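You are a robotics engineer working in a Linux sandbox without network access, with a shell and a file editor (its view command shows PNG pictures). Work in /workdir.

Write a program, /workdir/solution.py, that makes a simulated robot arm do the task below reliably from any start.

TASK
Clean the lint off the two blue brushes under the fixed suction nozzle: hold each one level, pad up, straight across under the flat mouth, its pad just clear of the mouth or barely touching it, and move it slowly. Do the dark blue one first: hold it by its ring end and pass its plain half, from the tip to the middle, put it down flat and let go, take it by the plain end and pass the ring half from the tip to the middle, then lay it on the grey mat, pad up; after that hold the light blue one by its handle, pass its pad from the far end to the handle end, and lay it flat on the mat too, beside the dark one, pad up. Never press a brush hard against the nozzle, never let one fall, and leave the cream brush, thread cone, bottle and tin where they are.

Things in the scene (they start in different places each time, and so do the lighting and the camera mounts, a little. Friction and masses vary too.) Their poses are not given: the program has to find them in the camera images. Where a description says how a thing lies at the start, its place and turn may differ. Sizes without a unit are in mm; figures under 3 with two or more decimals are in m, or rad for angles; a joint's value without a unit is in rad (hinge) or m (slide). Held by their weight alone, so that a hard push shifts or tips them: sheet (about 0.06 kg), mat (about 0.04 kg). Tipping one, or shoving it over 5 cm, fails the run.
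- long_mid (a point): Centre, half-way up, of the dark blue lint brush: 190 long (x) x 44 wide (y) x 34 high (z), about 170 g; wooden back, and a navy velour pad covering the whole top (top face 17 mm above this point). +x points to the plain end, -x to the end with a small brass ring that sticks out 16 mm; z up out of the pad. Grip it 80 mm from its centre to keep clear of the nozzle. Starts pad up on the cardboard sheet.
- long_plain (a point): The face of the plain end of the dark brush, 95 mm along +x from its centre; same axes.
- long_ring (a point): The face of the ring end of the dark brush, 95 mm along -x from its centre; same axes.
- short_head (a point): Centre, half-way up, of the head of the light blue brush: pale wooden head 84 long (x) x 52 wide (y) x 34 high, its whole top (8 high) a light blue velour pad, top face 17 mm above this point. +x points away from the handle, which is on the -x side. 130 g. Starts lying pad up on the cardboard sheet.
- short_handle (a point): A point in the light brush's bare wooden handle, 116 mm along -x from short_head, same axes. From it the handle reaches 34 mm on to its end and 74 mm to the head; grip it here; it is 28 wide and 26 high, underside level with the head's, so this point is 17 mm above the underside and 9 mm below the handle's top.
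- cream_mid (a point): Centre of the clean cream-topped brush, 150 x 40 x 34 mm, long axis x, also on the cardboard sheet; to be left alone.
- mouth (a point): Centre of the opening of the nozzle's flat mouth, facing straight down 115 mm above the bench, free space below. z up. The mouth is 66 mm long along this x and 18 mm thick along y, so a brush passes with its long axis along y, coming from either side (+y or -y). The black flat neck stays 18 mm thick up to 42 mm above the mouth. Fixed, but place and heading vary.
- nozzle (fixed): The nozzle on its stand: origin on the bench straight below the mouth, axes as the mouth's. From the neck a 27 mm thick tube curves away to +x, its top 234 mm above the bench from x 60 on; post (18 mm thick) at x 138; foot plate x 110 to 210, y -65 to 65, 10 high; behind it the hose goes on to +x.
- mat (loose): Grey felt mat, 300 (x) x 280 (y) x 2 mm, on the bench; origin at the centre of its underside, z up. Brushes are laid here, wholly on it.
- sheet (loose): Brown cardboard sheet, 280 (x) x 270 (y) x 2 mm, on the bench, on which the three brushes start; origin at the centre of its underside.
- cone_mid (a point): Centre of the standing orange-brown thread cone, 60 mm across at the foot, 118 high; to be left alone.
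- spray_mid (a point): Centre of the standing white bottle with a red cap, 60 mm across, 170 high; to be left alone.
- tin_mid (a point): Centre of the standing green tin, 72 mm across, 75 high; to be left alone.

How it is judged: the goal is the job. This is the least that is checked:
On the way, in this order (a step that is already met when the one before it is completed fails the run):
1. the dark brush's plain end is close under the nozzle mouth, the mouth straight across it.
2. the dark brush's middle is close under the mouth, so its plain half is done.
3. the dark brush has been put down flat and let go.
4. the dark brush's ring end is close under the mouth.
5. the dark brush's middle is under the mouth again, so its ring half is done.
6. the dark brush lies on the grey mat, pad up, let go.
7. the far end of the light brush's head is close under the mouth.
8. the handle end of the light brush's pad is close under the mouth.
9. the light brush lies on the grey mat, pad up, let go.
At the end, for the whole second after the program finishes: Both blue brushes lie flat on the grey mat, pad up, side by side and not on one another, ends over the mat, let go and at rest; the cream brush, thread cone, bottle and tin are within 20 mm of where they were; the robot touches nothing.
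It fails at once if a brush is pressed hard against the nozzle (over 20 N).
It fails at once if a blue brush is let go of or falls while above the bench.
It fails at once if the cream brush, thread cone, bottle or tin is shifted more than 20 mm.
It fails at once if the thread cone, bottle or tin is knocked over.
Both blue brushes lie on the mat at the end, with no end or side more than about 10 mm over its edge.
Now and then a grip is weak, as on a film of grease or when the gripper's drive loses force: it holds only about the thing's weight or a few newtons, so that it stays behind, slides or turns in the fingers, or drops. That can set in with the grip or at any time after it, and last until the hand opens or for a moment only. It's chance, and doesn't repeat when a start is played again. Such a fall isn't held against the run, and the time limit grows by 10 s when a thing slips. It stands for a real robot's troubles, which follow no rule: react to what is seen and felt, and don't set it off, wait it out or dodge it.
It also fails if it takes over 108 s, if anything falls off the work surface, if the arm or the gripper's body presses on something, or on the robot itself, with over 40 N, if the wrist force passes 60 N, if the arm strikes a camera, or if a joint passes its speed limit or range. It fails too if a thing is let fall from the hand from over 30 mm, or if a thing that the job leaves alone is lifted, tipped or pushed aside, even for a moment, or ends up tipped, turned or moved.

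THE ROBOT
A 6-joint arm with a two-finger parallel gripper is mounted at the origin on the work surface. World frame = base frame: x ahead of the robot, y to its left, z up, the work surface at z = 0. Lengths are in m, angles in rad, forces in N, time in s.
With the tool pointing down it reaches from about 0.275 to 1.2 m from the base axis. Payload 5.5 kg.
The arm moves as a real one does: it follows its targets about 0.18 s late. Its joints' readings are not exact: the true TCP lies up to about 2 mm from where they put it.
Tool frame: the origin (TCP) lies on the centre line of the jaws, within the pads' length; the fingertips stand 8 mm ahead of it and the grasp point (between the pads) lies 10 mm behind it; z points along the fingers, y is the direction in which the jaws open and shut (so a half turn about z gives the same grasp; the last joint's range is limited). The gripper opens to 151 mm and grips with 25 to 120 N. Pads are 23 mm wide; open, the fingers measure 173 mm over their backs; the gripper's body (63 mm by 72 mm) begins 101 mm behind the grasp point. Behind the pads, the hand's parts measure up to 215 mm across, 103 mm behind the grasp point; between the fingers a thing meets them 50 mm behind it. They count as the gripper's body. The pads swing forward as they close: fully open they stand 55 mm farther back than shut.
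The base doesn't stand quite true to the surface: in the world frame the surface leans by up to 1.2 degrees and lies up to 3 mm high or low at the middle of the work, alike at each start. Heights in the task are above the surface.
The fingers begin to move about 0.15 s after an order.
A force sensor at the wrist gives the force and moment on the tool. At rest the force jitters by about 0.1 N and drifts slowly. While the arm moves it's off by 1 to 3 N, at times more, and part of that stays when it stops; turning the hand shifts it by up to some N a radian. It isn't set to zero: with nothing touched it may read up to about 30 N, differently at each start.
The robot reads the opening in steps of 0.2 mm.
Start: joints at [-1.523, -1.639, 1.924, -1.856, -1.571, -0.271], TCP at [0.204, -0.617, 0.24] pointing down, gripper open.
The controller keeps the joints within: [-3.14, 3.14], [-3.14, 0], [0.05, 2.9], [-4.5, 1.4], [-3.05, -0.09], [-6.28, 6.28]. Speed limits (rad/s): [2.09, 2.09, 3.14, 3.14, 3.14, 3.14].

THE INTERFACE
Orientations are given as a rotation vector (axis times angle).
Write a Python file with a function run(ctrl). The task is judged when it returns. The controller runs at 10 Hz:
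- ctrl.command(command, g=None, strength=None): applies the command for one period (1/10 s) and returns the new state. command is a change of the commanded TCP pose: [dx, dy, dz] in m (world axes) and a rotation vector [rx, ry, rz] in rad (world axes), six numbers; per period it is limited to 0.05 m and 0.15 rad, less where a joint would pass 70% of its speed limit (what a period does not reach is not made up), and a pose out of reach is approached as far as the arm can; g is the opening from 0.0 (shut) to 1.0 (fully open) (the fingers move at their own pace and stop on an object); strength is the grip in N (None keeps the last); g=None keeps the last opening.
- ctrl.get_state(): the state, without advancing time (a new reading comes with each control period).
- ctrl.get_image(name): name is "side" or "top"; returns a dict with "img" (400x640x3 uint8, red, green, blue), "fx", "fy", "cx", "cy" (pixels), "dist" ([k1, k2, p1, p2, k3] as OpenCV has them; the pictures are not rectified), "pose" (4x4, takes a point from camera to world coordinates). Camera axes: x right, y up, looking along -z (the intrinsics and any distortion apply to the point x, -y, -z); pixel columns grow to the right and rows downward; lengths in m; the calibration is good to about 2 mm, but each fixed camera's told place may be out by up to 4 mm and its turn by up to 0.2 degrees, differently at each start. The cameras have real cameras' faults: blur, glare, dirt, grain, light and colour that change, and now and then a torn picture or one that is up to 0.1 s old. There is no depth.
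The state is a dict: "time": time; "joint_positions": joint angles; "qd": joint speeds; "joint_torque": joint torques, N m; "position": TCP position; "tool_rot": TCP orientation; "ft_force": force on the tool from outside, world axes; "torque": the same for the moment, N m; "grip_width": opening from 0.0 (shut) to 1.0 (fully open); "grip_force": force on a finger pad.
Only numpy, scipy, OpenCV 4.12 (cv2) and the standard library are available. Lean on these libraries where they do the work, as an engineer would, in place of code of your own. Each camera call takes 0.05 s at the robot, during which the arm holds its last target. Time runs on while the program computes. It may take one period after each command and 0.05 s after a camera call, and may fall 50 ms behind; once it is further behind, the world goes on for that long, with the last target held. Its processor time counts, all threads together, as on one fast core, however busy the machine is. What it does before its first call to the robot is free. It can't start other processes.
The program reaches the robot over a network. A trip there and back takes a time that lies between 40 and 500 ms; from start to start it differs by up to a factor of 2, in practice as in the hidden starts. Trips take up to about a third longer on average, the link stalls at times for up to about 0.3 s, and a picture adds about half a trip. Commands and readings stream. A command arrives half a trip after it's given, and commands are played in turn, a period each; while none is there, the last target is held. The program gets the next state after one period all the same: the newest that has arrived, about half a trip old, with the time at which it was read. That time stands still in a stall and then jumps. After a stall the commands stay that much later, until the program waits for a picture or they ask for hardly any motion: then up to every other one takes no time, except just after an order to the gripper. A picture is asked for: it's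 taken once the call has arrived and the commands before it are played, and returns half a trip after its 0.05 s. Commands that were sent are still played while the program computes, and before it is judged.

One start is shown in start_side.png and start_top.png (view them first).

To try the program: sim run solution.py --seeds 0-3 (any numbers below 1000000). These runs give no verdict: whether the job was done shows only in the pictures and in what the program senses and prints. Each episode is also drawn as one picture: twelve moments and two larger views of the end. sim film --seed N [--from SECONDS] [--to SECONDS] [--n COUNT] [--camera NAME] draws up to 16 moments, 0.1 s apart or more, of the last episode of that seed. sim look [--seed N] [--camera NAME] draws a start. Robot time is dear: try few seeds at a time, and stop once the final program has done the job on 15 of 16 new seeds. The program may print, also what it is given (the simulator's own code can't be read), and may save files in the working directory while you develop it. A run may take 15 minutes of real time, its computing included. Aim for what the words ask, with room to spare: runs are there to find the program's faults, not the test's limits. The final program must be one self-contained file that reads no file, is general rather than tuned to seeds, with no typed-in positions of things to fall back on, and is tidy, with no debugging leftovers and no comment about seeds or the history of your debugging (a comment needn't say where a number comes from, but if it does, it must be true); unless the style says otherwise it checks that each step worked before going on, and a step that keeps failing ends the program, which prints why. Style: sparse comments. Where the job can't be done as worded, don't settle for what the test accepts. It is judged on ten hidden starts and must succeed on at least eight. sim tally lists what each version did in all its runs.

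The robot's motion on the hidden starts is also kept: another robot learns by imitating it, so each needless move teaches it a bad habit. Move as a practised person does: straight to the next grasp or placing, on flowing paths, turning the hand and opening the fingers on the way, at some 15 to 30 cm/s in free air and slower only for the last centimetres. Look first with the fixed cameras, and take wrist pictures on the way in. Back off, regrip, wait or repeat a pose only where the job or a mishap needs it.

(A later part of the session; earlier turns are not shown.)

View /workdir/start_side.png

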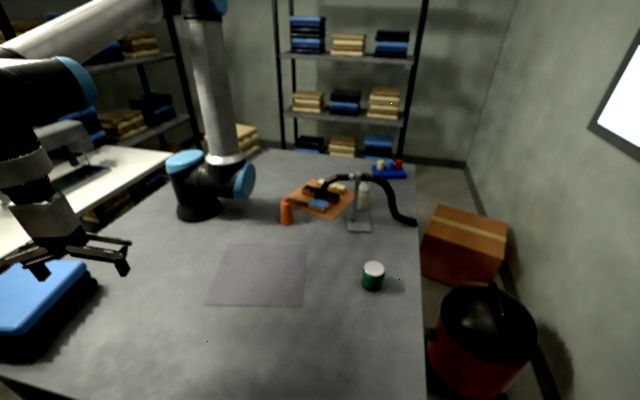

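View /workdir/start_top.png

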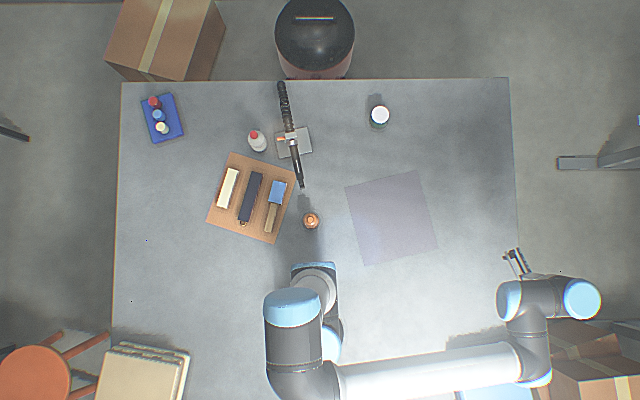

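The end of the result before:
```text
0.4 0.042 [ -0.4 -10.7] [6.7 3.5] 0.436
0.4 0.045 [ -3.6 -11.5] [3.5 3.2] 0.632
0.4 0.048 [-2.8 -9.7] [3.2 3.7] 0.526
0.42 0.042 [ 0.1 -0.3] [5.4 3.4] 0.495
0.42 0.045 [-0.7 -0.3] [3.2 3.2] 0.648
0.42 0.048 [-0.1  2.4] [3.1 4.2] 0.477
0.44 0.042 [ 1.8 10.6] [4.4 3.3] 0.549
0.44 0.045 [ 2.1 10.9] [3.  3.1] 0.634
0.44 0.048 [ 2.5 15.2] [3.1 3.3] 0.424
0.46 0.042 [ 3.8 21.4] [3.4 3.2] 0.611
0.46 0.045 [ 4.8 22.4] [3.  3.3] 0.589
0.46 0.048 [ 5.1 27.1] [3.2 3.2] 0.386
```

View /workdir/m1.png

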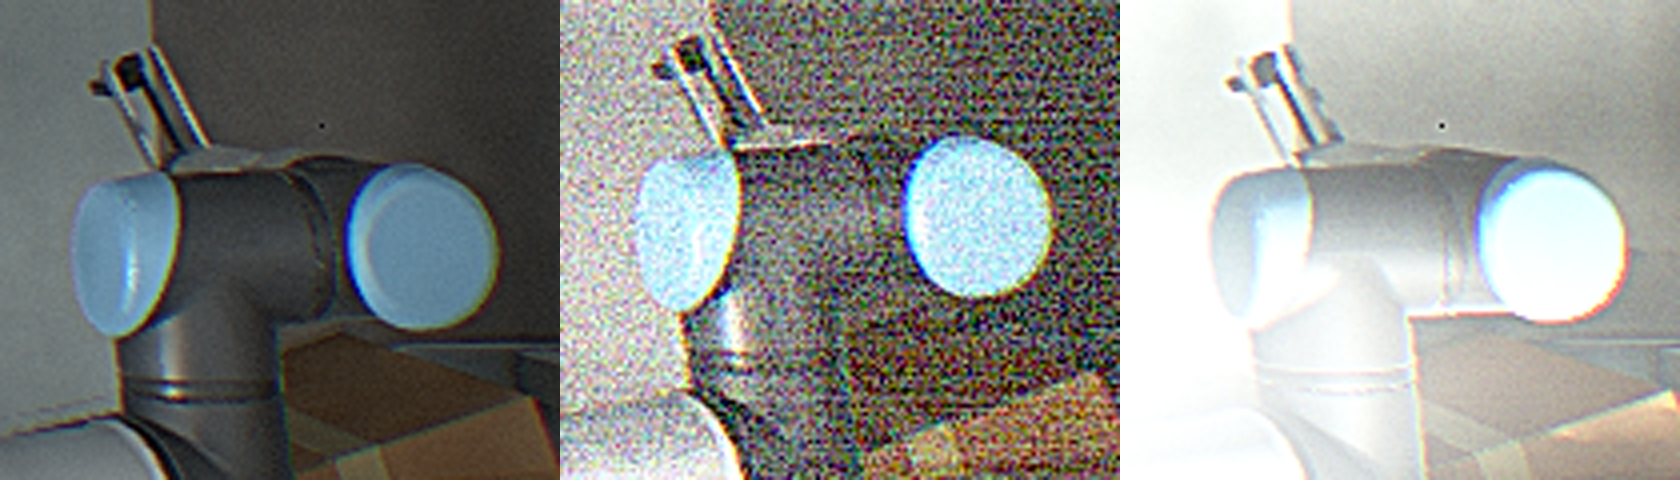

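```bash
cd /workdir; cat > t4.py <<'E'
from tv import *
for name,shots,sd in cases():
    v=View(shots); sh=find_sheet(v); d,p,c=find_brushes(v,sh); o=[]
    for pose,sz in ((d,DARK_PAD),(p,LIGHT_PAD)):
        g=to_world(pose,grid((-sz[0]*.4,sz[0]*.4,-.012,.012),.004))
        o+=[v.sample(i,g,.035).mean() for i in (v.light,v.blue,v.green)]
    print(name,np.round(o,2),end=' | ' if name[-1] in '02468' else '\n')
E
python3 t4.py
```

```text
g0 [-0.59  0.12 -0.05  0.16  0.42  0.04] | g1 [-0.33  0.06 -0.07  0.1   0.17 -0.06]
g2 [-0.28  0.11 -0.06  0.27  0.49 -0.01] | g3 [-0.7   0.12 -0.08  0.01  0.46  0.01]
g4 [-0.66  0.14 -0.07 -0.14  0.48  0.  ] | g5 [-0.63  0.16 -0.07  0.06  0.38  0.07]
g6 [-0.68  0.18 -0.1   0.15  0.52 -0.01] | g7 [-0.68  0.14 -0.07  0.09  0.47  0.02]
g8 [-0.87  0.13 -0.08  0.03  0.51 -0.  ] | g9 [-0.58  0.15 -0.07  0.02  0.17  0.05]
g10 [-0.52  0.15 -0.07  0.16  0.34  0.08] | g11 [-0.4   0.08 -0.04 -0.11  0.33  0.03]
g12 [ 0.08  0.03 -0.03  0.27  0.41 -0.02] | g13 [-0.66  0.14 -0.07  0.09  0.49  0.02]
g14 [-0.67  0.16 -0.09  0.14  0.49  0.01] | g15 [-0.51  0.08 -0.07 -0.03  0.48 -0.01]
g16 [-0.54  0.18 -0.07  0.22  0.47  0.03] | g17 [-0.58  0.11 -0.07  0.13  0.44 -0.02]
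g18 [-0.15  0.04 -0.06  0.19  0.37 -0.  ] | g19 [-0.42  0.08 -0.03  0.08  0.45  0.01]
g20 [-0.33  0.11 -0.06  0.22  0.39  0.04] | g21 [-0.48  0.12 -0.06  0.12  0.46  0.01]
12 [-0.53  0.12 -0.09  0.16  0.34  0.04] | 13 [-0.64  0.07 -0.09  0.04  0.46 -0.01]
14 [-0.2   0.1  -0.04  0.28  0.39  0.04] | 15 [-0.47  0.12 -0.07  0.14  0.35  0.04]
16 [-0.42  0.1  -0.09  0.19  0.38  0.01] | 17 [-0.37  0.11 -0.05  0.15  0.4   0.04]
18 [-0.48  0.15 -0.08  0.12  0.19  0.06] | 19 [ 0.08  0.03 -0.03  0.27  0.4  -0.01]
20 [-0.68  0.13 -0.04 -0.08  0.51  0.02] | 21 [-0.5   0.12 -0.07  0.14  0.5  -0.01]
22 [-0.54  0.16 -0.08  0.28  0.47  0.03] | 23 [-0.5   0.07 -0.08 -0.03  0.45 -0.01]
24 [-0.81  0.2  -0.09  0.09  0.53  0.01] | 25 [-0.49  0.12 -0.06  0.13  0.49 -0.  ]
26 [-0.55  0.18 -0.07  0.21  0.48  0.03] | 27 [-0.55  0.12 -0.06  0.18  0.3   0.07]
28 [-0.58  0.14 -0.08  0.13  0.48 -0.02] | 29 [-0.57  0.12 -0.06  0.22  0.46  0.  ]
30 [-0.52  0.11 -0.07  0.18  0.44 -0.02] | 31 [-0.72  0.16 -0.08  0.08  0.51  0.01]
32 [-0.6   0.07 -0.05  0.04  0.5   0.02] | 33 [-0.77  0.15 -0.08 -0.13  0.5  -0.02]
34 [-0.47  0.11 -0.04  0.11  0.52  0.  ] | 35 [-0.49  0.12 -0.08  0.12  0.49 -0.01]
36 [-0.43  0.08 -0.08  0.18  0.39 -0.  ] | 37 [-0.59  0.08 -0.07 -0.01  0.32  0.07]
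38 [-0.58  0.15 -0.07  0.07  0.5  -0.  ] | 39 [-0.16  0.03 -0.06  0.18  0.36 -0.  ]
40 [-0.59  0.12 -0.08  0.08  0.43  0.02] | 41 [-0.4   0.08 -0.03  0.08  0.45  0.  ]
```

```bash
cd /workdir; cat > ed.py <<'E'
s=open('p2_vision.py').read()
s=s.replace('''def match_box(''','''def match_disc(plan, xy, radius, allowed):
    def shape(x, y):
        out = np.hypot(x, y) - radius
        return out < 0, (out >= 0) & (out < 0.010)
    return match(plan, xy, shape, radius + 0.010, [0.0], allowed)


def match_box(''',1)
s=s.replace('''    rim = unit(np.linspace(0, 2 * np.pi, 32, endpoint=False))
''','').replace("0.028 * rim, rim,","0.028 * CIRCLE, CIRCLE,")
s=s.replace('''def grid(area''','''CIRCLE = unit(np.linspace(0, 2 * np.pi, 48, endpoint=False))


def grid(area''',1)
s=s.replace('''@dataclass
class Scene''','''def camera_error(view, hand):
    """Where the wrist's blue cap is seen, less where it is; None if it can't be made out."""
    height = hand[2] + CAP_HEIGHT
    xy = grid(around(hand, 0.08), 0.002)
    image = blur(view.blue + 0.25 * view.light, 0.7)
    pose, _ = match_disc(view.plan(image, xy, height), xy, CAP_RADIUS, np.linalg.norm(xy - hand[:2], axis=-1) < 0.02)
    edges = CAP_RADIUS * CIRCLE, CIRCLE, height
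    pose = fit_edges(view, image, pose, *edges)
    error = pose[:2] - hand[:2]
    clear = np.percentile(edge_steps(view, image, pose, *edges), 20) > 0.04
    return error if clear and np.linalg.norm(error) < 0.014 else None


def find_again(view, brush, other):
    """Pose of a brush that has slipped, if it lies pad up near where it was; else None."""
    top = BRUSH_HEIGHT
    xy = grid(around(brush.pose, 0.30), 0.004)
    blue = blur(view.blue, 0.7)
    if brush.pad == DARK_PAD:
        image = 2 * np.clip(blue, -0.05, 0.12) + 2 * np.clip(-view.green, 0, 0.07)
        image += 0.6 * np.clip(-view.light, 0, 0.6) * np.clip(1 + 5 * blue, 0, 1)
    else:
        image = np.clip(blue, -0.05, 0.4) * np.clip(2 + 4 * view.light, 0, 1)
    plan = view.plan(image, xy, top)
    plan[inside(other.pose, other.pad, xy, 0.003)] = 0
    near = np.linalg.norm(xy - brush.pose[:2], axis=-1) < 0.19
    pose, score = match_box(plan, xy, brush.pad, brush.pose[2] + half_turn(4), near)
    pose = fit_edges(view, image, pose, *outline(brush.pad), top)
    find_again.score = score
    return pose if score > 0.10 else None


@dataclass
class Scene''')
open('p2_vision.py','w').write(s)
s=open('p1_head.py').read()
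s=s.replace("GRIP = 100.0\nPAD_GAP = 0.0025\n","CAP_HEIGHT, CAP_RADIUS = 0.422, 0.045\nGRIP, LOOSE_GRIP = 90.0, 25.0\nSINK = 0.0012  # the closing pads carry a brush down by about this much\nPAD_GAP = 0.0025\nFREE_SPEED, CARRY_SPEED, SWEEP_SPEED = 0.29, 0.25, 0.028\n")
s=s.replace("class Failure(Exception):\n    pass\n",'class Failure(Exception):\n    """The job can\'t go on."""\n\n\nclass Slip(Exception):\n    """The brush isn\'t, or is no longer, level in the hand."""\n')
open('p1_head.py','w').write(s)
s=open('p3_plan.py').read()
s=s.replace("    weight: float\n    balance: float\n","")
s=s.replace("lift + self.brush.grip_height,","lift + self.brush.grip_height + SINK,")
open('p3_plan.py','w').write(s)
E
python3 ed.py
cat > p4_job.py <<'E'
# ---------------------------------------------------------------- robot

class Balance:
    """Kalman filter on the level part of the wrist moment, which shows whether a brush still sticks out.

    Its state is the sensor's offset in world axes, its offset in tool axes, and the brush's moment.
    """
    INERTIA = 0.37

    def __init__(self, state):
        self.recent = deque([state], 3)
        self.x = np.r_[state["torque"][:2], 0, 0, 0]
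        self.cov = np.diag([0.2, 0.2, 0.1, 0.1, 0.0]) ** 2
        self.heading = None
        self.load(0.0)

    def load(self, moment):
        self.expected = self.x[4] = moment
        self.cov[4, :] = self.cov[:, 4] = 0
        self.cov[4, 4] = (0.15 * moment) ** 2
        self.surprises = deque([0.0], 3)

    def update(self, state, free):
        if state["time"] <= self.recent[-1]["time"]:
            return
        self.recent.append(state)
        if len(self.recent) < 3 or not free:
            return
        times, places = (np.array([s[key] for s in self.recent]) for key in ("time", "position"))
        dt = np.diff(times)
        accel = np.diff(np.diff(places, axis=0) / dt[:, None], axis=0)[0] / dt.mean()
        x_axis = Rotation.from_rotvec(self.recent[1]["tool_rot"]).apply([1, 0, 0])
        c, s = x_axis[:2]
        heading = np.arctan2(s, c)
        turned = abs(wrap(heading - (heading if self.heading is None else self.heading)))
        self.heading = heading
        self.cov[[0, 1], [0, 1]] += 0.001 ** 2 + 0.012 ** 2 * turned
        model = np.array([[1, 0, c, -s, -s], [0, 1, s, c, c]])
        error = self.recent[1]["torque"][:2] - self.INERTIA * np.array([-accel[1], accel[0]]) - model @ self.x
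        noise = 0.012 + 0.04 * np.linalg.norm(accel[:2]) + 0.4 * max(dt.max() - 0.14, 0.07 - dt.min(), 0)
        spread = model @ self.cov @ model.T + noise ** 2 * np.eye(2)
        jaws = np.array([-s, c])
        self.surprises.append(abs(error @ jaws) / np.sqrt(jaws @ spread @ jaws))
        if error @ np.linalg.solve(spread, error) < 10:
            gain = self.cov @ model.T @ np.linalg.inv(spread)
            self.x += gain @ error
            self.cov -= gain @ model @ self.cov

    def upset(self):
        return sum(z > 3.2 for z in self.surprises) >= 2 or self.surprises[-1] > 7


class Arm:
    def __init__(self, ctrl):
        self.ctrl = ctrl
        self.state = ctrl.get_state()
        self.position = np.array(self.state["position"])
        self.rotation = Rotation.from_rotvec(self.state["tool_rot"])
        self.target = self.measured(0.0)
        self.motion = np.zeros(4)
        self.balance = Balance(self.state)
        self.touching_below = 0.0

    def measured(self, near):
        x_axis = (BENCH_TILT.inv() * Rotation.from_rotvec(self.state["tool_rot"])).apply([1, 0, 0])
        return np.append(BENCH_TILT.inv().apply(self.state["position"] - BENCH_ORIGIN),
                         near + wrap(np.arctan2(x_axis[1], x_axis[0]) - near))

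    @property
    def pose(self):
        return self.measured(self.target[3])

    @property
    def opening(self):
        return self.state["grip_width"] * FULL_OPENING

    def step(self, hand=None, opening=None, strength=None):
        hand = self.target if hand is None else np.array(hand)
        self.motion, self.target = hand - self.target, hand
        position = BENCH_ORIGIN + BENCH_TILT.apply(hand[:3])
        rotation = BENCH_TILT * Rotation.from_euler("ZX", [hand[3], np.pi])
        change = np.r_[position - self.position, (rotation * self.rotation.inv()).as_rotvec()]
        self.position, self.rotation = position, rotation
        before = self.pose[2]
        self.state = self.ctrl.command(change, None if opening is None else opening / FULL_OPENING, strength)
        self.balance.update(self.state, min(before, self.pose[2]) > self.touching_below)

    def follow(self, poses, watch=None, openings=None):
        for i, hand in enumerate(poses):
            self.step(hand, (openings or {}).get(i))
            if watch:
                watch()

    def brake(self):
        motion = self.motion
        self.follow(self.target + np.outer([0.5, 0.7], motion))

    def wait_for(self, done, seconds=2.0):
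        for _ in range(round(seconds / PERIOD)):
            if done():
                return True
            self.step()
        return done()

    def arrive(self, tolerance):
        if not self.wait_for(lambda: np.linalg.norm((self.pose - self.target) * METRIC) < tolerance):
            raise Failure("the arm doesn't reach its target")

    def look(self, name="top", count=1):
        return View([self.ctrl.get_image(name) for _ in range(count)])


# ---------------------------------------------------------------- the job

class Job:
    def __init__(self, ctrl):
        self.arm = arm = Arm(ctrl)
        top = arm.look("top", 3)
        self.scene = survey(top, arm.look("side"))
        self.dark = Brush("dark", self.scene.dark, DARK_PAD, (-0.111, 0.095), 0.044, 0.0085, 0.0, 1.67)
        self.pale = Brush("light", self.scene.pale, LIGHT_PAD, (-0.150, 0.042), 0.028, 0.0100, -0.045, 1.28)
        self.leave = arm.target[None]
        self.seen, self.camera_errors = [self.scene.dark, self.scene.pale], []
        self.camera_error = np.zeros(2)
        self.calibrate(top, 0.3)
        self.pale_spots = []

    def calibrate(self, view, weight=1.0):
        """Correct all that the camera has placed by how far off it shows the wrist."""
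        error = camera_error(view, self.arm.target)
        print('cam', None if error is None else (error * 1e3).round(1))
        if error is not None:
            self.camera_errors.append((*error, weight))
            table = np.array(self.camera_errors)
            error = np.average(table[:, :2], 0, table[:, 2])
            self.scene.shift(self.camera_error - error)
            self.camera_error = error

    def obstacles(self, held=None):
        return obstacles(self.scene, [b for b in (self.dark, self.pale) if b is not held])

    def room(self, hands, boxes, held=None):
        return clearances(hands, boxes, self.obstacles(held)).min()

    def route(self, arrive, boxes, held=None, lowest=0.055):
        path, _ = plan_path(self.leave, arrive, boxes, self.obstacles(held), lowest)
        print('route %.3f' % self.room(path[30:-30], boxes, held))
        return path

    def opening_for(self, hold, grasp):
        """The widest of some openings that leaves room beside the fingers."""
        for play in (0.030, 0.024, 0.018):
            opening = hold.brush.grip_width + play
            if self.room(upward(grasp), hand_boxes(opening), hold.brush) > 0.008:
                break
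        return opening

    def fetch(self, brush, at):
        """Go to a brush and close the fingers on it."""
        arm = self.arm
        heading = arm.target[3] + wrap(brush.pose[2] - arm.target[3], np.pi)
        if abs(heading) > 1.3 * np.pi:
            heading -= np.pi * np.sign(heading)
        hold = Hold(brush, at, wrap(heading - brush.pose[2]))
        grasp = hold.hand(brush.pose, self.scene.floor(to_world(brush.pose, (at, 0))) - SINK, heading)
        opening = self.opening_for(hold, grasp)
        path = self.route(upward(grasp, 0.06)[::-1], hand_boxes(opening), lowest=0.07)
        poses = timed(path, easing(path, FREE_SPEED))
        arm.touching_below = grasp[2] + 0.003
        arm.follow(poses, openings={max(len(poses) - 16, len(poses) // 3): opening})
        arm.arrive(0.012)
        arm.step(opening=0.0, strength=GRIP)
        if len(self.camera_errors) < 3:
            self.calibrate(arm.look())
            hold.at = to_local(brush.pose, grasp)[0]
        self.leave = upward(grasp)
        return hold

    def check_hold(self, hold):
        arm = self.arm
        if abs(arm.opening - hold.brush.grip_width + 0.003) > 0.007 or arm.state["grip_force"] < 0.5 * GRIP:
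            raise Slip("the grip has given way")
        if arm.balance.upset():
            raise Slip("its weight has shifted")

    def carry(self, hold, poses):
        self.arm.follow(poses, lambda: self.check_hold(hold))

    def lift_off(self, hold):
        arm = self.arm
        arm.wait_for(lambda: arm.state["grip_force"] > 0.7 * GRIP, 1.5)
        arm.balance.load(hold.brush.weight * (hold.brush.balance - hold.at) * np.cos(hold.turn))
        self.check_hold(hold)

    def sweep_line(self, hold, side, near):
        """Hand poses that rise to the mouth and pass the pad under it, and the room left round them."""
        brush, nozzle = hold.brush, self.scene.nozzle
        heading = nozzle[2] - side * hold.outward * np.pi / 2
        tip = brush.pad[0] / 2
        along = np.arange(tip + 0.030, -0.004 - (0 if brush is self.dark else tip), -0.001)
        lift = MOUTH_HEIGHT - BRUSH_HEIGHT - PAD_GAP - 0.010 * np.clip((along - tip - 0.004) / 0.026, 0, 1) ** 2
        others = self.obstacles(brush)[NOZZLE_PARTS:]
        for aside in np.arange(0, 0.0141, 0.002):
            line = np.array([hold.hand(np.append(to_world(nozzle, (aside, side * d)), heading), z, near)
                             for d, z in zip(along, lift)])
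            room = clearances(line[::4], hold.boxes(), others).min()
            if room > 0.004:
                break
        return line, room - 0.3 * aside

    def sweep_side(self, hold):
        """The mat's side of the nozzle, unless something stands in the way there."""
        side = np.sign(to_local(self.scene.nozzle, self.scene.mat)[1])
        lines = [self.sweep_line(hold, s, 0.0)[0] for s in (side, -side)]
        others = self.obstacles(hold.brush)[NOZZLE_PARTS:]
        rooms = [min(clearances(line[::4], hand_boxes(hold.brush.grip_width), others).min(),
                     clearances(line[::4], hold.boxes(), others).min() + 0.008) for line in lines]
        return side if rooms[0] > min(0.011, rooms[1] - 0.003) else -side

    def sweep(self, hold):
        side = self.sweep_side(hold)
        line, room = self.sweep_line(hold, side, self.arm.target[3])
        print('sweep side', side, 'room %.3f' % room, 'at %.4f' % hold.at)
        if room < -0.004:
            raise Failure(f"there is no room to pass the {hold.brush.name} brush under the nozzle")
        back = np.r_[side * unit(self.scene.nozzle[2] + np.pi / 2), 0, 0]
        path = self.route(line[0] + np.outer([0.008, 0], back - 0.7 * UP), hold.boxes(), hold.brush)
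        limits = np.r_[easing(path, CARRY_SPEED), np.full(len(line) - 1, SWEEP_SPEED)]
        poses = timed(np.vstack([path, line[1:]]), limits)
        self.lift_off(hold)
        self.carry(hold, poses)
        self.leave = line[-1] + np.array([[0, 0], [0.002, -0.012], [0.03, -0.02], [0.08, -0.02]]) @ [back, UP]

    def spot_cost(self, hold, pose, origin):
        """Way from a hand pose to the grip on a brush lying at this pose, plus charges for lack of room."""
        hand = hold.hand(pose, LAYER, origin[3])
        boxes = np.vstack([hold.boxes(), hand_boxes(hold.brush.grip_width + 0.03)])
        tight = max(0.03 - clearances(upward(hand, 0.06), boxes, obstacles(self.scene, [])).min(), 0)
        return (np.linalg.norm((hand - origin) * METRIC) + 20 * tight
                + 10 * max(0.35 - np.linalg.norm(hand[:2]), 0))

    def next_hold(self, brush, at):
        """A coming hold and the hand poses at the start and the end of its pass."""
        hold = Hold(brush, at, 0.0)
        line, _ = self.sweep_line(hold, self.sweep_side(hold), 0.0)
        return hold, line[0], line[-1]

    def regrip_spot(self, hold):
        """Where on the mat to put the dark brush down to change ends."""
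        mat = self.scene.mat
        after, start, _ = self.next_hold(self.dark, DARK_GRIP)
        spots = [np.append(to_world(mat, (x, y)), mat[2] + turn) for x in (-0.08, -0.04, 0, 0.04, 0.08)
                 for y in (-0.08, -0.04, 0, 0.04, 0.08) for turn in np.arange(8) * np.pi / 4]
        return min((s for s in spots if self.dark.on_mat(mat, s, 0.022)),
                   key=lambda s: self.spot_cost(hold, s, self.leave[-1]) + self.spot_cost(after, s, start))

    def slots(self, brush, axis, offset):
        """The two ways a brush can lie along an axis of the mat, this far aside from its middle."""
        frame = self.scene.mat + (0, 0, axis)
        return [np.append(to_world(frame, (-np.mean(brush.span) * np.cos(turn), offset)), frame[2] + turn)
                for turn in (0, np.pi)]

    def dark_spot(self, hold):
        """Where to leave the dark brush; the place beside it is kept for the light one."""
        after, start, end = self.next_hold(self.pale, HANDLE_GRIP)
        options = []
        for axis in (0, np.pi / 2):
            for offset in (-SLOT, SLOT):
                beside = self.slots(self.pale, axis, -offset)
                rest = min(self.spot_cost(after, s, end) for s in beside)
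                for spot in self.slots(self.dark, axis, offset):
                    under_pass = inside(spot, DARK_PAD, np.linspace(start, end, 8), 0.04).mean()
                    options.append((self.spot_cost(hold, spot, self.leave[-1]) + rest + 0.15 * under_pass, spot, beside))
        _, spot, self.pale_spots = min(options, key=lambda option: option[0])
        return spot

    def pale_spot(self, hold):
        return min(self.pale_spots, key=lambda s: self.spot_cost(hold, s, self.leave[-1]))

    def lay(self, hold, spot, lifted=True):
        goal = hold.hand(spot, LAYER, self.leave[-1][3])
        path = self.route(upward(goal, 0.035)[::-1], hold.boxes(), hold.brush, 0.045)
        if not lifted:
            self.lift_off(hold)
        self.arm.touching_below = goal[2] + 0.006
        self.carry(hold, timed(path, easing(path, CARRY_SPEED)))
        self.arm.arrive(0.0025)
        self.release(hold)

    def release(self, hold):
        arm = self.arm
        opening = self.opening_for(hold, arm.target)
        arm.step(opening=opening)
        if not arm.wait_for(lambda: arm.opening > hold.brush.grip_width + 0.003):
            raise Failure("the fingers don't open")
        arm.balance.load(0.0)
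        hold.brush.pose[:] = hold.brush_pose(arm.target)
        self.leave = upward(arm.target, 0.055)

    def set_down(self, hold):
        """Lower a brush that has turned in the fingers about its free end, onto clear ground close by."""
        arm, brush = self.arm, hold.brush
        start = arm.target
        reach = abs(brush.pad[0] / 2 * hold.outward - hold.at)
        outward = np.r_[hold.outward * unit(start[3] - hold.turn), 0, 0]
        fall = np.clip(start[2] - brush.grip_height, 0, 0.9 * reach)
        rest = start - (reach - np.sqrt(reach ** 2 - fall ** 2)) * outward
        rest[2] = brush.grip_height + LAYER + 0.004
        shifts = np.stack(np.mgrid[-10:11, -10:11, 0:1, -3:4], -1).reshape(-1, 4) * (0.012, 0.012, 0, 0.12)
        boxes = np.vstack([hold.boxes(), hand_boxes(brush.grip_width + 0.02)])
        others = self.obstacles(brush)
        tight = np.maximum(0.014 - clearances(rest + shifts, boxes, others).min(-1), 0)
        goal = rest + shifts[np.argmin(np.linalg.norm(shifts * METRIC, axis=1) + 30 * tight)]
        path, _ = plan_path(start[None], upward(goal, min(0.03, max(fall - 0.01, 0.003)))[::-1], boxes, others, goal[2])
        arm.step(strength=LOOSE_GRIP)
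        unloaded = arm.state["ft_force"][2]
        left = path_length(path)[-1] - path_length(path)
        for hand in timed(path, np.minimum(0.12, 0.012 + 3 * left)):
            arm.step(hand)
            if arm.state["ft_force"][2] - unloaded > 12:
                arm.step(arm.pose + 0.001 * UP)
                break
        arm.arrive(0.003)

    def recover(self, hold):
        """Get a brush that has slipped onto the bench and out of the hand, and see where it lies."""
        arm, brush = self.arm, hold.brush
        if arm.opening > brush.grip_width - 0.012:
            self.set_down(hold)
            self.release(hold)
        else:
            brush.pose[:] = hold.brush_pose(arm.target)
            arm.balance.load(0.0)
            self.leave = upward(arm.target, 0.02)
        bearing = min(np.arctan2(y, x) for x, y in to_world(brush.pose, [(brush.span[0], 0), (brush.span[1], 0)]))
        aside = np.r_[0.42 * unit(bearing - 0.36), 0.17, arm.target[3]]
        while self.room(aside, hand_boxes(0.08)) < 0.03:
            aside[2] += 0.02
        path = self.route(aside[None], hand_boxes(0.08), lowest=0.07)
        arm.follow(timed(path, FREE_SPEED))
        arm.arrive(0.02)
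        self.leave = arm.target[None]
        other = self.pale if brush is self.dark else self.dark
        pose = find_again(arm.look("top", 2), brush, other)
        print('again', pose, brush.pose, find_again.score)
        if pose is None:
            raise Failure(f"the {brush.name} brush isn't to be seen pad up after it slipped")
        brush.pose[:] = pose - (*self.camera_error, 0)

    def clean(self, brush, at, choose_spot):
        """Take a brush, pass it under the nozzle and lay it down; after a slip, take it up again."""
        swept = False
        for _ in range(4):
            hold = self.fetch(brush, at)
            try:
                if swept:
                    self.lay(hold, choose_spot(hold), lifted=False)
                else:
                    self.sweep(hold)
                    swept = True
                    self.lay(hold, choose_spot(hold))
                return
            except Slip as slip:
                print(f"The {brush.name} brush slipped at {self.arm.state['time']:.1f} s: {slip}")
                self.arm.brake()
                self.recover(hold)
        raise Failure(f"the {brush.name} brush keeps slipping")

    def run(self):
        self.clean(self.dark, -DARK_GRIP, self.regrip_spot)
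        self.clean(self.dark, DARK_GRIP, self.dark_spot)
        self.clean(self.pale, HANDLE_GRIP, self.pale_spot)
        self.arm.follow(timed(upward(self.arm.target, 0.08), 0.2))
        self.arm.arrive(0.02)


def run(ctrl):
    try:
        Job(ctrl).run()
    except Failure as failure:
        print("Stopped:", failure)
E
python3 - <<'E'
s=open('/workdir/p3_plan.py').read()
s=s.replace("    grip_height: float\n","    grip_height: float\n    balance: float\n    weight: float\n")
a=s.index('    stand = [(x, 0.011'); b=s.index('    x = np.linspace(-0.060')
s=s[:a]+s[b:]
s=s.replace("stand[:, :1] * (1, 0)), stand[:, 1:]","NOZZLE[:, :1] * (1, 0)), NOZZLE[:, 1:]")
s=s.replace("UP = np.array([0.0, 0.0, 1.0, 0.0])\n","""UP = np.array([0.0, 0.0, 1.0, 0.0])

# Neck, tube, stand and hose as upright cylinders (x, radius, z from, to) in the nozzle's frame.
NOZZLE = np.array([*[(x, 0.011, MOUTH_HEIGHT, 0.157) for x in (-0.024, -0.008, 0.008, 0.024)],
                   (0.008, 0.016, 0.157, 0.205), (0.030, 0.016, 0.180, 0.228),
                   *[(x, 0.018, 0.200, 0.236) for x in (0.055, 0.080, 0.105)],
                   (0.138, 0.012, 0.0, 0.2), (0.138, 0.050, 0.2, 0.245), (0.170, 0.080, 0.0, 0.010),
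                   (0.200, 0.035, 0.18, 0.245), (0.260, 0.045, 0.0, 0.235), (0.330, 0.050, 0.0, 0.100)])
""")
open('/workdir/p3_plan.py','w').write(s)
s=open('/workdir/p4_job.py').read().replace("NOZZLE_PARTS","len(NOZZLE)").replace("self.seen, self.camera_errors = [self.scene.dark, self.scene.pale], []","self.camera_errors = []")
open('/workdir/p4_job.py','w').write(s)
s=open('/workdir/p1_head.py').read().replace("MOUTH_HEIGHT = 0.115\n","MOUTH_HEIGHT = 0.115\nDARK_GRIP, HANDLE_GRIP = 0.080, -0.116\nSLOT = 0.045\n")
open('/workdir/p1_head.py','w').write(s)
E
cat > fake.py <<'E'
# kinematic stand-in for offline checks of planning and logic
import sys,time
exec(''.join(open(f).read() for f in ('p1_head.py','p2_vision.py','p3_plan.py','p4_job.py')))
import tv
from viz import load
class Fake:
    def __init__(s,top,side):
        s.im={'top':top,'side':side}; s.st=dict(load(0)['s']); s.w=1;s.g=1; s.n=0; s.path=[]
    def get_state(s): return s.st
    def get_image(s,n): s.n+=1; return s.im[n][s.n%len(s.im[n])]
    def command(s,c,g=None,f=None):
        assert np.linalg.norm(c[:3])<.05 and np.linalg.norm(c[3:])<.15,c
        st=dict(s.st); st['time']+=.1; st['position']=st['position']+c[:3]
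        st['tool_rot']=(Rotation.from_rotvec(c[3:])*Rotation.from_rotvec(st['tool_rot'])).as_rotvec()
        if g is not None: st['grip_width']=g; st['grip_force']=100*(g==0)
        s.st=st; s.path.append(st); return st
Job.check_hold=lambda s,h:None
_print=print
if __name__=='__main__':
  L=[]; C=list(tv.cases()); k=int(sys.argv[1]); 
  for name,top,side in C[k*12:k*12+12]:
    out=[]; print=lambda *a:out.append(' '.join(map(str,a)).replace('route ','').replace('sweep side','S'))
    f=Fake(top,side); t=time.process_time(); j=Job(f); j.calibrate=lambda *a:None; sc0=Scene(*[v.copy() for v in vars(j.scene).values()])
    R=[]; r0=j.route
    def rr(a,b,held=None,lowest=.055):
        p=r0(a,b,held,lowest); R.append((p,b,held)); return p
    j.route=rr
    try: j.run()
    except Failure as e: out.append('FAIL %s'%e)
    _print(name,'%.1fs cpu %.1f'%(f.st['time'],time.process_time()-t),' | '.join(out[1:]),'maxh',[round(float(p[:,2].max()),2) for p,b,h in R if h],'yaw %.1f %.1f'%(min(p[:,3].min() for p,_,_ in R),max(p[:,3].max() for p,_,_ in R)))
    v=View(top); im=v.plan(top[0]['img'],grid((.2,.9,-.55,.55),.0017),0.)[::-1,::-1,::-1].copy()
    px=lambda xy:np.c_[(.55-xy[:,1])/.0017,(.9-xy[:,0])/.0017].astype('i4')
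    cols=[(0,0,255),(0,200,255),(0,255,0),(255,255,0),(255,0,0),(255,0,255)]; i=0
    for p,b,h in R:
        c=(255,255,255)
        if h:
            c=cols[i]; i+=1
            for q in p[[40,80,120,160,200,-1]]: cv2.polylines(im,[px(to_world(q[[0,1,3]],[(b[4][0],0),(b[4][1],0)]))],False,c,1,cv2.LINE_AA)
        cv2.polylines(im,[px(p[:,:2])],False,c,2 if h else 1,cv2.LINE_AA)
    cv2.putText(im,name,(5,20),0,.7,(0,0,255),2); L.append(im)
  while len(L)<12: L.append(L[0]*0)
  cv2.imwrite(f'f{k}.png',np.vstack([np.hstack(L[i:i+3]) for i in (0,3,6,9)]))
E
export OMP_NUM_THREADS=1; for k in 0 1 2 3; do python3 fake.py $k > f$k.txt 2>&1 & done; wait; cat f?.txt | sed 's/ at [-0-9.]*//g;s/room //g'
```

View /workdir/f0.png

```text
g0 40.5s cpu 2.5 0.013 | S 1.0 0.038 | 0.027 | 0.018 | 0.015 | S 1.0 0.038 | 0.022 | 0.018 | 0.013 | S 1.0 0.038 | 0.022 | 0.018 maxh [0.12, 0.09, 0.08, 0.09, 0.08, 0.09] yaw -1.6 1.7
g1 43.4s cpu 2.6 0.012 | S -1.0 0.044 | 0.020 | 0.018 | 0.015 | S -1.0 0.044 | 0.023 | 0.018 | 0.013 | S -1.0 0.034 | 0.025 | 0.018 maxh [0.09, 0.09, 0.08, 0.09, 0.16, 0.09] yaw -1.3 4.8
g2 44.8s cpu 2.6 0.013 | S -1.0 0.080 | 0.023 | 0.018 | 0.015 | S -1.0 0.080 | 0.022 | 0.018 | 0.013 | S -1.0 0.038 | 0.021 | 0.018 maxh [0.18, 0.09, 0.08, 0.09, 0.17, 0.09] yaw -3.3 1.8
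g3 43.4s cpu 2.4 0.013 | S 1.0 0.010 | 0.023 | 0.007 | 0.015 | S 1.0 0.010 | 0.023 | 0.007 | 0.011 | S 1.0 0.006 | 0.025 | 0.003 maxh [0.1, 0.09, 0.08, 0.09, 0.09, 0.09] yaw -4.9 0.2
g4 42.6s cpu 2.4 0.013 | S -1.0 0.044 | 0.027 | 0.018 | 0.015 | S -1.0 0.044 | 0.022 | 0.018 | 0.013 | S -1.0 0.070 | 0.021 | 0.018 maxh [0.22, 0.09, 0.08, 0.09, 0.16, 0.09] yaw -1.8 1.6
g5 41.8s cpu 2.5 0.013 | S 1.0 0.047 | 0.022 | 0.018 | 0.015 | S 1.0 0.047 | 0.023 | 0.018 | 0.013 | S 1.0 0.037 | 0.022 | 0.018 maxh [0.16, 0.09, 0.08, 0.09, 0.16, 0.09] yaw -5.0 -0.0
g6 44.3s cpu 2.6 0.012 | S -1.0 0.044 | 0.025 | 0.018 | 0.015 | S -1.0 0.044 | 0.023 | 0.018 | 0.011 | S -1.0 0.035 | 0.021 | 0.018 maxh [0.17, 0.09, 0.08, 0.09, 0.16, 0.09] yaw -1.6 1.8
g7 41.8s cpu 2.4 0.013 | S 1.0 0.047 | 0.014 | 0.018 | 0.015 | S 1.0 0.044 | 0.022 | 0.018 | 0.013 | S 1.0 0.034 | 0.020 | 0.018 maxh [0.08, 0.09, 0.08, 0.09, 0.16, 0.09] yaw -1.6 3.2
g8 43.8s cpu 2.8 0.013 | S -1.0 0.090 | 0.024 | 0.018 | 0.015 | S -1.0 0.090 | 0.023 | 0.018 | 0.013 | S -1.0 0.091 | 0.024 | 0.018 maxh [0.15, 0.09, 0.08, 0.09, 0.17, 0.09] yaw -1.3 4.6
g9 40.9s cpu 2.7 0.013 | S 1.0 0.072 | 0.025 | 0.018 | 0.015 | S 1.0 0.072 | 0.022 | 0.018 | 0.013 | S 1.0 0.068 | 0.024 | 0.018 maxh [0.16, 0.09, 0.08, 0.09, 0.17, 0.09] yaw -1.3 3.4
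g10 43.8s cpu 2.6 0.013 | S -1.0 0.044 | 0.019 | 0.018 | 0.015 | S -1.0 0.044 | 0.022 | 0.018 | 0.013 | S -1.0 0.062 | 0.022 | -0.004 maxh [0.16, 0.09, 0.08, 0.09, 0.08, 0.18] yaw -1.7 1.9
g11 45.1s cpu 2.5 0.013 | S -1.0 0.034 | 0.017 | 0.018 | 0.015 | S -1.0 0.034 | 0.024 | 0.018 | 0.014 | S -1.0 0.034 | 0.024 | 0.018 maxh [0.08, 0.09, 0.08, 0.09, 0.2, 0.09] yaw -1.8 1.6
g12 43.1s cpu 2.5 0.013 | S 1.0 0.072 | 0.024 | 0.018 | 0.015 | S 1.0 0.064 | 0.026 | 0.018 | 0.013 | S 1.0 0.075 | 0.027 | 0.003 maxh [0.13, 0.09, 0.08, 0.09, 0.08, 0.18] yaw -1.6 2.6
g13 41.0s cpu 2.9 0.013 | S 1.0 0.053 | 0.020 | 0.018 | 0.015 | S 1.0 0.049 | 0.023 | 0.018 | 0.012 | S 1.0 0.085 | 0.024 | 0.018 maxh [0.16, 0.09, 0.08, 0.09, 0.16, 0.09] yaw -1.8 1.8
g14 42.8s cpu 2.8 0.013 | S -1.0 0.034 | 0.028 | 0.000 | 0.015 | S -1.0 0.034 | 0.020 | 0.000 | 0.012 | S 1.0 0.014 | 0.023 | 0.018 maxh [0.08, 0.19, 0.08, 0.19, 0.08, 0.09] yaw -1.3 4.9
g15 42.5s cpu 2.5 0.013 | S -1.0 0.046 | 0.022 | 0.018 | 0.015 | S -1.0 0.046 | 0.023 | 0.018 | 0.012 | S -1.0 0.057 | 0.027 | 0.018 maxh [0.16, 0.09, 0.08, 0.09, 0.08, 0.09] yaw -1.3 4.6
g16 43.9s cpu 2.6 0.013 | S -1.0 0.123 | 0.020 | 0.018 | 0.016 | S -1.0 0.122 | 0.022 | 0.018 | 0.010 | S -1.0 0.076 | 0.024 | 0.018 maxh [0.16, 0.09, 0.08, 0.09, 0.16, 0.09] yaw -4.1 -1.0
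g17 49.5s cpu 3.6 0.008 | S 1.0 0.002 | 0.023 | 0.000 | 0.015 | S 1.0 0.002 | -0.009 | -0.026 | 0.012 | S 1.0 0.000 | 0.028 | 0.002 maxh [0.08, 0.13, 0.1, 0.22, 0.08, 0.13] yaw -2.1 1.4
g18 42.5s cpu 2.7 0.008 | S 1.0 0.045 | 0.020 | 0.018 | 0.015 | S 1.0 0.044 | 0.025 | 0.018 | 0.015 | S 1.0 0.057 | 0.016 | 0.018 maxh [0.16, 0.09, 0.08, 0.09, 0.17, 0.09] yaw -4.9 -0.1
g19 43.8s cpu 2.6 0.011 | S -1.0 0.064 | 0.024 | 0.018 | 0.015 | S -1.0 0.064 | 0.022 | 0.018 | 0.013 | S -1.0 0.068 | 0.022 | 0.018 maxh [0.11, 0.09, 0.08, 0.09, 0.17, 0.09] yaw -3.0 1.5
g20 45.3s cpu 2.6 0.013 | S -1.0 0.098 | 0.021 | 0.018 | 0.015 | S -1.0 0.098 | 0.022 | 0.018 | 0.014 | S -1.0 0.077 | 0.026 | 0.018 maxh [0.08, 0.09, 0.08, 0.09, 0.17, 0.09] yaw -1.5 1.8
g21 41.8s cpu 2.5 0.013 | S 1.0 0.037 | 0.028 | 0.018 | 0.015 | S 1.0 0.037 | 0.026 | 0.018 | 0.011 | S 1.0 0.048 | 0.039 | 0.018 maxh [0.08, 0.09, 0.08, 0.09, 0.08, 0.09] yaw -4.7 -0.4
12 42.4s cpu 2.7 0.013 | S 1.0 0.014 | 0.023 | 0.007 | 0.015 | S 1.0 0.014 | 0.025 | 0.007 | 0.013 | S 1.0 0.015 | 0.022 | 0.007 maxh [0.19, 0.09, 0.08, 0.09, 0.19, 0.09] yaw -4.9 -0.2
13 40.7s cpu 2.6 0.013 | S 1.0 0.068 | 0.021 | 0.018 | 0.015 | S 1.0 0.057 | 0.023 | 0.018 | 0.011 | S 1.0 0.114 | 0.025 | 0.018 maxh [0.15, 0.09, 0.08, 0.09, 0.08, 0.09] yaw -1.8 1.9
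14 41.5s cpu 2.4 0.013 | S -1.0 0.034 | 0.029 | 0.018 | 0.015 | S -1.0 0.034 | 0.024 | 0.018 | 0.016 | S 1.0 0.021 | 0.028 | 0.018 maxh [0.08, 0.09, 0.16, 0.09, 0.08, 0.09] yaw -2.7 1.7
15 4.7s cpu 2.0 0.013 | S -1.0 -0.011 | FAIL there is no to pass the dark brush under the nozzle maxh [] yaw -1.3 -0.3
16 42.0s cpu 2.7 0.011 | S 1.0 0.024 | 0.022 | 0.018 | 0.015 | S 1.0 0.018 | 0.022 | 0.018 | 0.010 | S 1.0 0.028 | 0.023 | 0.018 maxh [0.08, 0.09, 0.08, 0.09, 0.08, 0.09] yaw -1.6 3.3
17 45.2s cpu 2.6 0.013 | S -1.0 0.097 | 0.023 | 0.018 | 0.015 | S -1.0 0.097 | 0.022 | 0.018 | 0.014 | S -1.0 0.077 | 0.027 | 0.018 maxh [0.08, 0.09, 0.08, 0.09, 0.13, 0.09] yaw -1.5 1.7
18 42.9s cpu 2.5 0.013 | S 1.0 0.057 | 0.022 | 0.018 | 0.015 | S 1.0 0.057 | 0.022 | 0.018 | 0.013 | S 1.0 0.053 | 0.025 | 0.018 maxh [0.3, 0.09, 0.08, 0.09, 0.18, 0.09] yaw -1.8 3.0
19 43.2s cpu 2.5 0.013 | S 1.0 0.072 | 0.022 | 0.018 | 0.015 | S 1.0 0.065 | 0.026 | 0.018 | 0.012 | S 1.0 0.076 | 0.027 | 0.003 maxh [0.11, 0.09, 0.08, 0.09, 0.08, 0.18] yaw -1.6 2.6
20 41.4s cpu 2.6 0.009 | S 1.0 0.098 | 0.022 | 0.018 | 0.015 | S 1.0 0.098 | 0.023 | 0.018 | 0.010 | S 1.0 0.052 | 0.019 | 0.018 maxh [0.17, 0.09, 0.08, 0.09, 0.08, 0.09] yaw -4.7 -0.3
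21 43.7s cpu 2.5 0.013 | S -1.0 0.081 | 0.028 | 0.018 | 0.015 | S -1.0 0.071 | 0.023 | 0.018 | 0.012 | S -1.0 0.088 | 0.024 | 0.018 maxh [0.08, 0.09, 0.08, 0.09, 0.15, 0.09] yaw -1.8 1.6
22 42.9s cpu 2.9 0.013 | S -1.0 0.034 | 0.028 | -0.000 | 0.015 | S -1.0 0.034 | 0.020 | 0.000 | 0.011 | S 1.0 0.012 | 0.024 | 0.018 maxh [0.08, 0.19, 0.11, 0.19, 0.08, 0.09] yaw -1.3 5.0
23 42.6s cpu 2.8 0.013 | S -1.0 0.045 | 0.021 | 0.018 | 0.015 | S -1.0 0.045 | 0.023 | 0.018 | 0.011 | S -1.0 0.055 | 0.028 | 0.018 maxh [0.16, 0.09, 0.08, 0.09, 0.08, 0.09] yaw -1.3 4.5
24 43.1s cpu 2.7 0.013 | S 1.0 0.049 | 0.022 | 0.018 | 0.015 | S 1.0 0.048 | 0.024 | 0.018 | 0.013 | S 1.0 0.055 | 0.020 | 0.018 maxh [0.16, 0.09, 0.08, 0.09, 0.16, 0.09] yaw -5.0 0.1
25 41.6s cpu 2.8 0.013 | S 1.0 0.038 | 0.028 | 0.018 | 0.015 | S 1.0 0.038 | 0.026 | 0.018 | 0.011 | S 1.0 0.048 | 0.037 | 0.018 maxh [0.08, 0.09, 0.08, 0.09, 0.08, 0.09] yaw -4.6 -0.4
26 44.0s cpu 2.5 0.013 | S -1.0 0.120 | 0.023 | 0.018 | 0.016 | S -1.0 0.118 | 0.022 | 0.018 | 0.011 | S -1.0 0.071 | 0.025 | 0.018 maxh [0.16, 0.09, 0.08, 0.09, 0.16, 0.09] yaw -4.1 -1.0
27 40.8s cpu 2.6 0.013 | S 1.0 0.053 | 0.022 | 0.018 | 0.015 | S 1.0 0.046 | 0.022 | 0.018 | 0.011 | S 1.0 0.087 | 0.026 | 0.018 maxh [0.13, 0.09, 0.08, 0.09, 0.08, 0.09] yaw -1.8 1.6
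28 47.1s cpu 2.8 0.013 | S 1.0 0.068 | 0.024 | 0.018 | 0.015 | S 1.0 0.068 | 0.025 | 0.002 | 0.015 | S 1.0 0.072 | 0.044 | 0.018 maxh [0.08, 0.09, 0.08, 0.18, 0.08, 0.09] yaw -4.9 0.1
29 46.2s cpu 2.6 0.013 | S 1.0 0.008 | 0.026 | 0.006 | 0.015 | S 1.0 0.008 | 0.022 | 0.006 | 0.012 | S -1.0 0.018 | 0.027 | 0.018 maxh [0.08, 0.09, 0.16, 0.09, 0.08, 0.09] yaw -4.8 -0.2
30 49.4s cpu 3.1 0.010 | S 1.0 0.003 | 0.022 | 0.002 | 0.015 | S 1.0 0.003 | -0.013 | -0.011 | 0.013 | S 1.0 0.002 | 0.027 | 0.003 maxh [0.08, 0.18, 0.11, 0.18, 0.08, 0.18] yaw -1.9 1.4
31 41.0s cpu 2.9 0.013 | S 1.0 0.051 | 0.021 | 0.018 | 0.015 | S 1.0 0.048 | 0.023 | 0.018 | 0.012 | S 1.0 0.089 | 0.025 | 0.018 maxh [0.16, 0.09, 0.08, 0.09, 0.16, 0.09] yaw -1.8 1.8
32 42.5s cpu 2.6 0.013 | S 1.0 0.152 | 0.024 | 0.018 | 0.015 | S 1.0 0.150 | 0.023 | 0.018 | 0.010 | S 1.0 0.050 | 0.024 | 0.018 maxh [0.16, 0.09, 0.08, 0.09, 0.16, 0.09] yaw -4.6 0.0
33 41.0s cpu 2.4 0.013 | S 1.0 0.044 | 0.021 | 0.018 | 0.015 | S 1.0 0.044 | 0.023 | 0.018 | 0.013 | S 1.0 0.044 | 0.023 | 0.018 maxh [0.08, 0.09, 0.08, 0.09, 0.17, 0.09] yaw -1.6 1.6
34 43.5s cpu 2.7 0.013 | S -1.0 0.055 | 0.022 | 0.018 | 0.015 | S -1.0 0.055 | 0.024 | 0.018 | 0.010 | S -1.0 0.055 | 0.027 | 0.018 maxh [0.11, 0.09, 0.08, 0.09, 0.08, 0.09] yaw -1.5 1.8
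35 43.2s cpu 2.6 0.007 | S 1.0 0.057 | 0.024 | 0.018 | 0.015 | S 1.0 0.042 | 0.023 | 0.018 | 0.013 | S 1.0 0.068 | 0.024 | 0.018 maxh [0.16, 0.09, 0.08, 0.09, 0.08, 0.09] yaw -4.4 0.1
36 45.6s cpu 3.0 0.013 | S -1.0 0.018 | 0.023 | 0.018 | 0.015 | S -1.0 0.007 | 0.024 | 0.018 | 0.010 | S -1.0 0.026 | 0.025 | 0.018 maxh [0.15, 0.09, 0.08, 0.09, 0.1, 0.1] yaw -1.7 1.9
37 43.8s cpu 2.8 0.013 | S 1.0 0.030 | 0.020 | 0.018 | 0.015 | S 1.0 0.030 | 0.022 | 0.018 | 0.012 | S 1.0 0.045 | 0.021 | 0.018 maxh [0.15, 0.09, 0.08, 0.09, 0.1, 0.09] yaw -1.8 1.3
```

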